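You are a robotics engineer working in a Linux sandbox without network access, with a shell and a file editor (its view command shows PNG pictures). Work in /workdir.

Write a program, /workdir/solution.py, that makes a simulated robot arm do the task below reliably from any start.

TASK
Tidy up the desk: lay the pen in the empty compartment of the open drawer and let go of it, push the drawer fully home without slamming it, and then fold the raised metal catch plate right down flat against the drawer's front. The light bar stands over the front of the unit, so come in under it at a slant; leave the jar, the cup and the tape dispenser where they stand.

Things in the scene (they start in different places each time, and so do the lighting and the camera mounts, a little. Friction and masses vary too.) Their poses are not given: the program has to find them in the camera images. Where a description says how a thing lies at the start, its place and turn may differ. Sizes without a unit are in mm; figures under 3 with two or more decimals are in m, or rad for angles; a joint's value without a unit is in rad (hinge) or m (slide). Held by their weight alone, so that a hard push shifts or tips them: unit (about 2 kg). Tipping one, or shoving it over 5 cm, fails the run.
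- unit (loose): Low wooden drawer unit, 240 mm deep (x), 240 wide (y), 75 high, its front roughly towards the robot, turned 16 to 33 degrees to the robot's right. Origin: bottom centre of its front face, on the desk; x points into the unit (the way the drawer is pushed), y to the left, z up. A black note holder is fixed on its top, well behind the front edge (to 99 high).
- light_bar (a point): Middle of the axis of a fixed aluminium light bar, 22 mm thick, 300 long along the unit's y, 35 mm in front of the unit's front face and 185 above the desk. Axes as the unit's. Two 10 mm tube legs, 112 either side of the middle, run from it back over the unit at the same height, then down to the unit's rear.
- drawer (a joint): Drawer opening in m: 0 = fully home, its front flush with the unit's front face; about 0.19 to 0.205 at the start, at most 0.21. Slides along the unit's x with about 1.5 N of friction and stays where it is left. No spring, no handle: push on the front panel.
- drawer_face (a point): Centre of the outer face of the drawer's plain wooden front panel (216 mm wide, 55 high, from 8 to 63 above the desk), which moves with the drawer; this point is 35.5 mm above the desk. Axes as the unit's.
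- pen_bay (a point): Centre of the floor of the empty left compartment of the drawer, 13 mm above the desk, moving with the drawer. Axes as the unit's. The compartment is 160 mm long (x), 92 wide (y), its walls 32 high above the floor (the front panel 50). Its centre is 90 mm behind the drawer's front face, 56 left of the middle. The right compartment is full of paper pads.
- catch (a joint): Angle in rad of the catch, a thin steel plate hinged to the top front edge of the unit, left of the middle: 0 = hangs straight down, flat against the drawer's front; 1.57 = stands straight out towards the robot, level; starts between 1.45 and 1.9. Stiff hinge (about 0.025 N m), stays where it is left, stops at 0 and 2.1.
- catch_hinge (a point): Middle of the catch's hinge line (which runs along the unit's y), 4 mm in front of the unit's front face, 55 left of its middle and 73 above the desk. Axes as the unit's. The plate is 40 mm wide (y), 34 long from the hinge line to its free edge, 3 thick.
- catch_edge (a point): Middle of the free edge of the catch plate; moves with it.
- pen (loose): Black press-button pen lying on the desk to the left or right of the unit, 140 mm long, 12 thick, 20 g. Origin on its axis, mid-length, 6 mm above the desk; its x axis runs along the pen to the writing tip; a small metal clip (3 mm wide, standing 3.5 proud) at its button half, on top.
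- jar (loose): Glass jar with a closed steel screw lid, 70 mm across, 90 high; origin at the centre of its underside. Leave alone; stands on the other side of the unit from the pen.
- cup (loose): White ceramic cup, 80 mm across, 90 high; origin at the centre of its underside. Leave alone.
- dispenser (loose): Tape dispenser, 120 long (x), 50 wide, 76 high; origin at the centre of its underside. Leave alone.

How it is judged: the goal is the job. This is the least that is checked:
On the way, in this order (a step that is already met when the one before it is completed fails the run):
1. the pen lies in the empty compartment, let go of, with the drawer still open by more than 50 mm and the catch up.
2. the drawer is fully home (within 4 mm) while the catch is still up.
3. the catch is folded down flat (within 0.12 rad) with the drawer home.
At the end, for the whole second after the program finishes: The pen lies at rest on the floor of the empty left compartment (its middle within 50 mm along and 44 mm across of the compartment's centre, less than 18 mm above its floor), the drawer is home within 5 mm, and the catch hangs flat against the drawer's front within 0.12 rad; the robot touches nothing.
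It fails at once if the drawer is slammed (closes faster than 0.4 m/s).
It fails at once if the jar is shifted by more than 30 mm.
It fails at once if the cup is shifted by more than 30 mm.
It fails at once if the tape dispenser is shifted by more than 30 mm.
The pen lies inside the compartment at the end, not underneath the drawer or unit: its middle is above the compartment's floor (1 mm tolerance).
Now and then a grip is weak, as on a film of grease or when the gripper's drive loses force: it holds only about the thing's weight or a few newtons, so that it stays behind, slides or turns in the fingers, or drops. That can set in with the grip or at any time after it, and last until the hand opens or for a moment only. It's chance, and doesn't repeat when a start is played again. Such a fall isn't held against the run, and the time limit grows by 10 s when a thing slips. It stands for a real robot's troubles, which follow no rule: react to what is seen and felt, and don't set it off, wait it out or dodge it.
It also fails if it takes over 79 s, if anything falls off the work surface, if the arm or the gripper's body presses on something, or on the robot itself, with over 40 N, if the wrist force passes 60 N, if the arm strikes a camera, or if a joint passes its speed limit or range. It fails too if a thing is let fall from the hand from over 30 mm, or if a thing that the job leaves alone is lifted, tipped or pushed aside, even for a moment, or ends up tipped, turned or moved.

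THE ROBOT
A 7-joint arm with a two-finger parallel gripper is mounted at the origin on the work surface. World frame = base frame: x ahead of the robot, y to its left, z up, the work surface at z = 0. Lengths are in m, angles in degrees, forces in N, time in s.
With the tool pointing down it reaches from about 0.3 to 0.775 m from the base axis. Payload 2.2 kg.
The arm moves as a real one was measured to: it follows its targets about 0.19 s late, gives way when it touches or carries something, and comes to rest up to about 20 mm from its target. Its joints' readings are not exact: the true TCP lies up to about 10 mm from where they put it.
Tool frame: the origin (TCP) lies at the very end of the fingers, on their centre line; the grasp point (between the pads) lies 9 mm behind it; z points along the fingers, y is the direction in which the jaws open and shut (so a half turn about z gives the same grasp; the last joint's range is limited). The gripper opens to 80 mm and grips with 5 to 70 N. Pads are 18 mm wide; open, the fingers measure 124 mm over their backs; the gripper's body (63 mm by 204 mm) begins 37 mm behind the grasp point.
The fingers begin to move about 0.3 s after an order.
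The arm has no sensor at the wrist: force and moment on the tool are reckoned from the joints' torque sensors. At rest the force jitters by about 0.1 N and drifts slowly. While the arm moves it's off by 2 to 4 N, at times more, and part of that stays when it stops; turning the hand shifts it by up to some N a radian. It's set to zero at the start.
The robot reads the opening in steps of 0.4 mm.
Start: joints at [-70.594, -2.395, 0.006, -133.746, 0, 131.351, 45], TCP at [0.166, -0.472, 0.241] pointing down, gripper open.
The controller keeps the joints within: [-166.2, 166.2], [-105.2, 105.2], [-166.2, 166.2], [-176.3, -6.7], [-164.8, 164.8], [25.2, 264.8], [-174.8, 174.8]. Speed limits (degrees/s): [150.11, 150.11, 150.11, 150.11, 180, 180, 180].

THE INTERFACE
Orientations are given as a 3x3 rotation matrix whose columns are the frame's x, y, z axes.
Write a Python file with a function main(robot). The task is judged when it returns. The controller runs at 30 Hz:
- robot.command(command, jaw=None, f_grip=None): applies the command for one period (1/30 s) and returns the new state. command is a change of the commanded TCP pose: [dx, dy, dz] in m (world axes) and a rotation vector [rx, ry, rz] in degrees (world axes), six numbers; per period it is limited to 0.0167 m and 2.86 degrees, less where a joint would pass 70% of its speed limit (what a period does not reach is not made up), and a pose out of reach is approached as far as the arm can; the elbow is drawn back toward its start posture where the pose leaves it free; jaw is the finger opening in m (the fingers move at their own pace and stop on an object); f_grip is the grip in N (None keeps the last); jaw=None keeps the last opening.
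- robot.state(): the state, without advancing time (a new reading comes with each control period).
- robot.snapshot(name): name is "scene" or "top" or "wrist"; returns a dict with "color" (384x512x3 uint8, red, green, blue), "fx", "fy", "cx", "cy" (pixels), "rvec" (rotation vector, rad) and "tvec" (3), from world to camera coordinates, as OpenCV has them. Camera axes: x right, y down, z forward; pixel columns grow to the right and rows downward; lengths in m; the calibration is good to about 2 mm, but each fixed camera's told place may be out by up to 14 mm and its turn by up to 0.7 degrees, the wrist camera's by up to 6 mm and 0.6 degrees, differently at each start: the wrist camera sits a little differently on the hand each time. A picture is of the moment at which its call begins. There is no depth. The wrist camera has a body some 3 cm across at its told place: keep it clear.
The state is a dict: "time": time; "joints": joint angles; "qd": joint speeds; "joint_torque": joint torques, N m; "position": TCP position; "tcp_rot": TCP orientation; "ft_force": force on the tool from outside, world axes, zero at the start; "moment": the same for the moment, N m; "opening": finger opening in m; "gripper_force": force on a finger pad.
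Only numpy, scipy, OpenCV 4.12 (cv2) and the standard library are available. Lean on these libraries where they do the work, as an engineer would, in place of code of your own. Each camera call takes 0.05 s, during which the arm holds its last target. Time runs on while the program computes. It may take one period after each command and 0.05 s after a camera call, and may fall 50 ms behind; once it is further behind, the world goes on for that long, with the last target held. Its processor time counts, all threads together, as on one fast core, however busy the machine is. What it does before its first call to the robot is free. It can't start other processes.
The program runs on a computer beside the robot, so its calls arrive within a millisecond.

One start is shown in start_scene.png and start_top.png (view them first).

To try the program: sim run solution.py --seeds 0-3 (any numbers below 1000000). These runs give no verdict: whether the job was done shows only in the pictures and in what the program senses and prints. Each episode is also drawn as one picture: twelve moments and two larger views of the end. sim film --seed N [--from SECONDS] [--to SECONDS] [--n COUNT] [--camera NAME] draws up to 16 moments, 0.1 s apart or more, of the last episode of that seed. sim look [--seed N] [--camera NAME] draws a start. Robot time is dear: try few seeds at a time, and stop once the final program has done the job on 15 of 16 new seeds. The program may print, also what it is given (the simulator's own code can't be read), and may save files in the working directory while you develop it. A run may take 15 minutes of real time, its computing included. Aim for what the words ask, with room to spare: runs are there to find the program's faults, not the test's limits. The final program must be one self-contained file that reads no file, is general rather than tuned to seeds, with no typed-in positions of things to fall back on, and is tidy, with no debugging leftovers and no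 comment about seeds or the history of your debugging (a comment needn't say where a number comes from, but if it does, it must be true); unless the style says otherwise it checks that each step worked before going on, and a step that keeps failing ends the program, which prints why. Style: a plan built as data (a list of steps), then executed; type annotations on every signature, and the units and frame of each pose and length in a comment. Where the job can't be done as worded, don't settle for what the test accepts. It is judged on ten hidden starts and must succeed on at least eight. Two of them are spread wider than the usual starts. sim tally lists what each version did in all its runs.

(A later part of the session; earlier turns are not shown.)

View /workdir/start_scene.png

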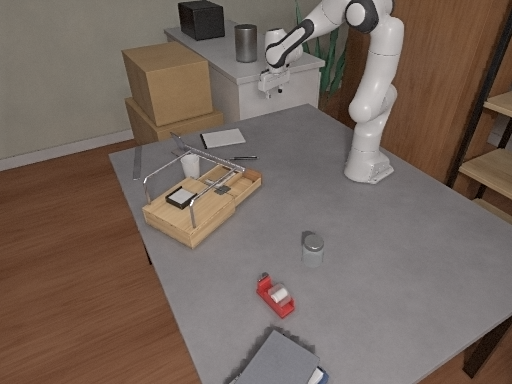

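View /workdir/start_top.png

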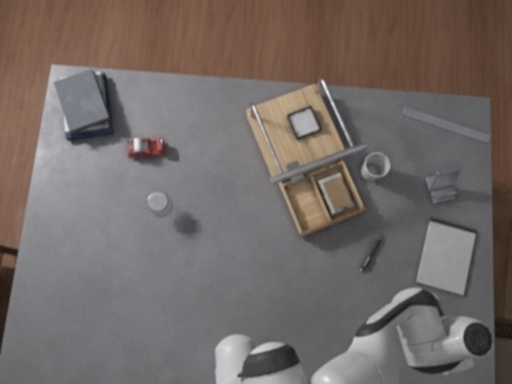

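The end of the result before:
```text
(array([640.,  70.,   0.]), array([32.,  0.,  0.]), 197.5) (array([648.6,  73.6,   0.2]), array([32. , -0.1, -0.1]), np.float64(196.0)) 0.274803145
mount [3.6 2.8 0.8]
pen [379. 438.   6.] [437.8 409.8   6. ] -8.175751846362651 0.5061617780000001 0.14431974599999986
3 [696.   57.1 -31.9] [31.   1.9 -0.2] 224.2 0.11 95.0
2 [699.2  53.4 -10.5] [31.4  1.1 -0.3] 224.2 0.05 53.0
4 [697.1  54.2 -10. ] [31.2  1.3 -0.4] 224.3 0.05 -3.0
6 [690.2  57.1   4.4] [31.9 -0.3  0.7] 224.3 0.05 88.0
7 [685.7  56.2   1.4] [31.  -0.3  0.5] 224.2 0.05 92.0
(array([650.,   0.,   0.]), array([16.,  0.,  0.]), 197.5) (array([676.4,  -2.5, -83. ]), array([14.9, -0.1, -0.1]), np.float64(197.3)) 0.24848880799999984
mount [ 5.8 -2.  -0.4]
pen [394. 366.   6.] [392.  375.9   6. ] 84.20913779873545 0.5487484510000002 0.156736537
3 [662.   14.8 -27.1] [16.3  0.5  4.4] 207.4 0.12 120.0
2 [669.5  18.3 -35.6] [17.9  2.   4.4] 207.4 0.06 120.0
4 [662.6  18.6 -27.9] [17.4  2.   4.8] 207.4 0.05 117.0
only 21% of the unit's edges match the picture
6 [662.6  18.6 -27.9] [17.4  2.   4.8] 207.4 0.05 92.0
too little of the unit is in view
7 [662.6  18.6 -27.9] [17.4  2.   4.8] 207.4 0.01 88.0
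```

View /workdir/pics/m.png

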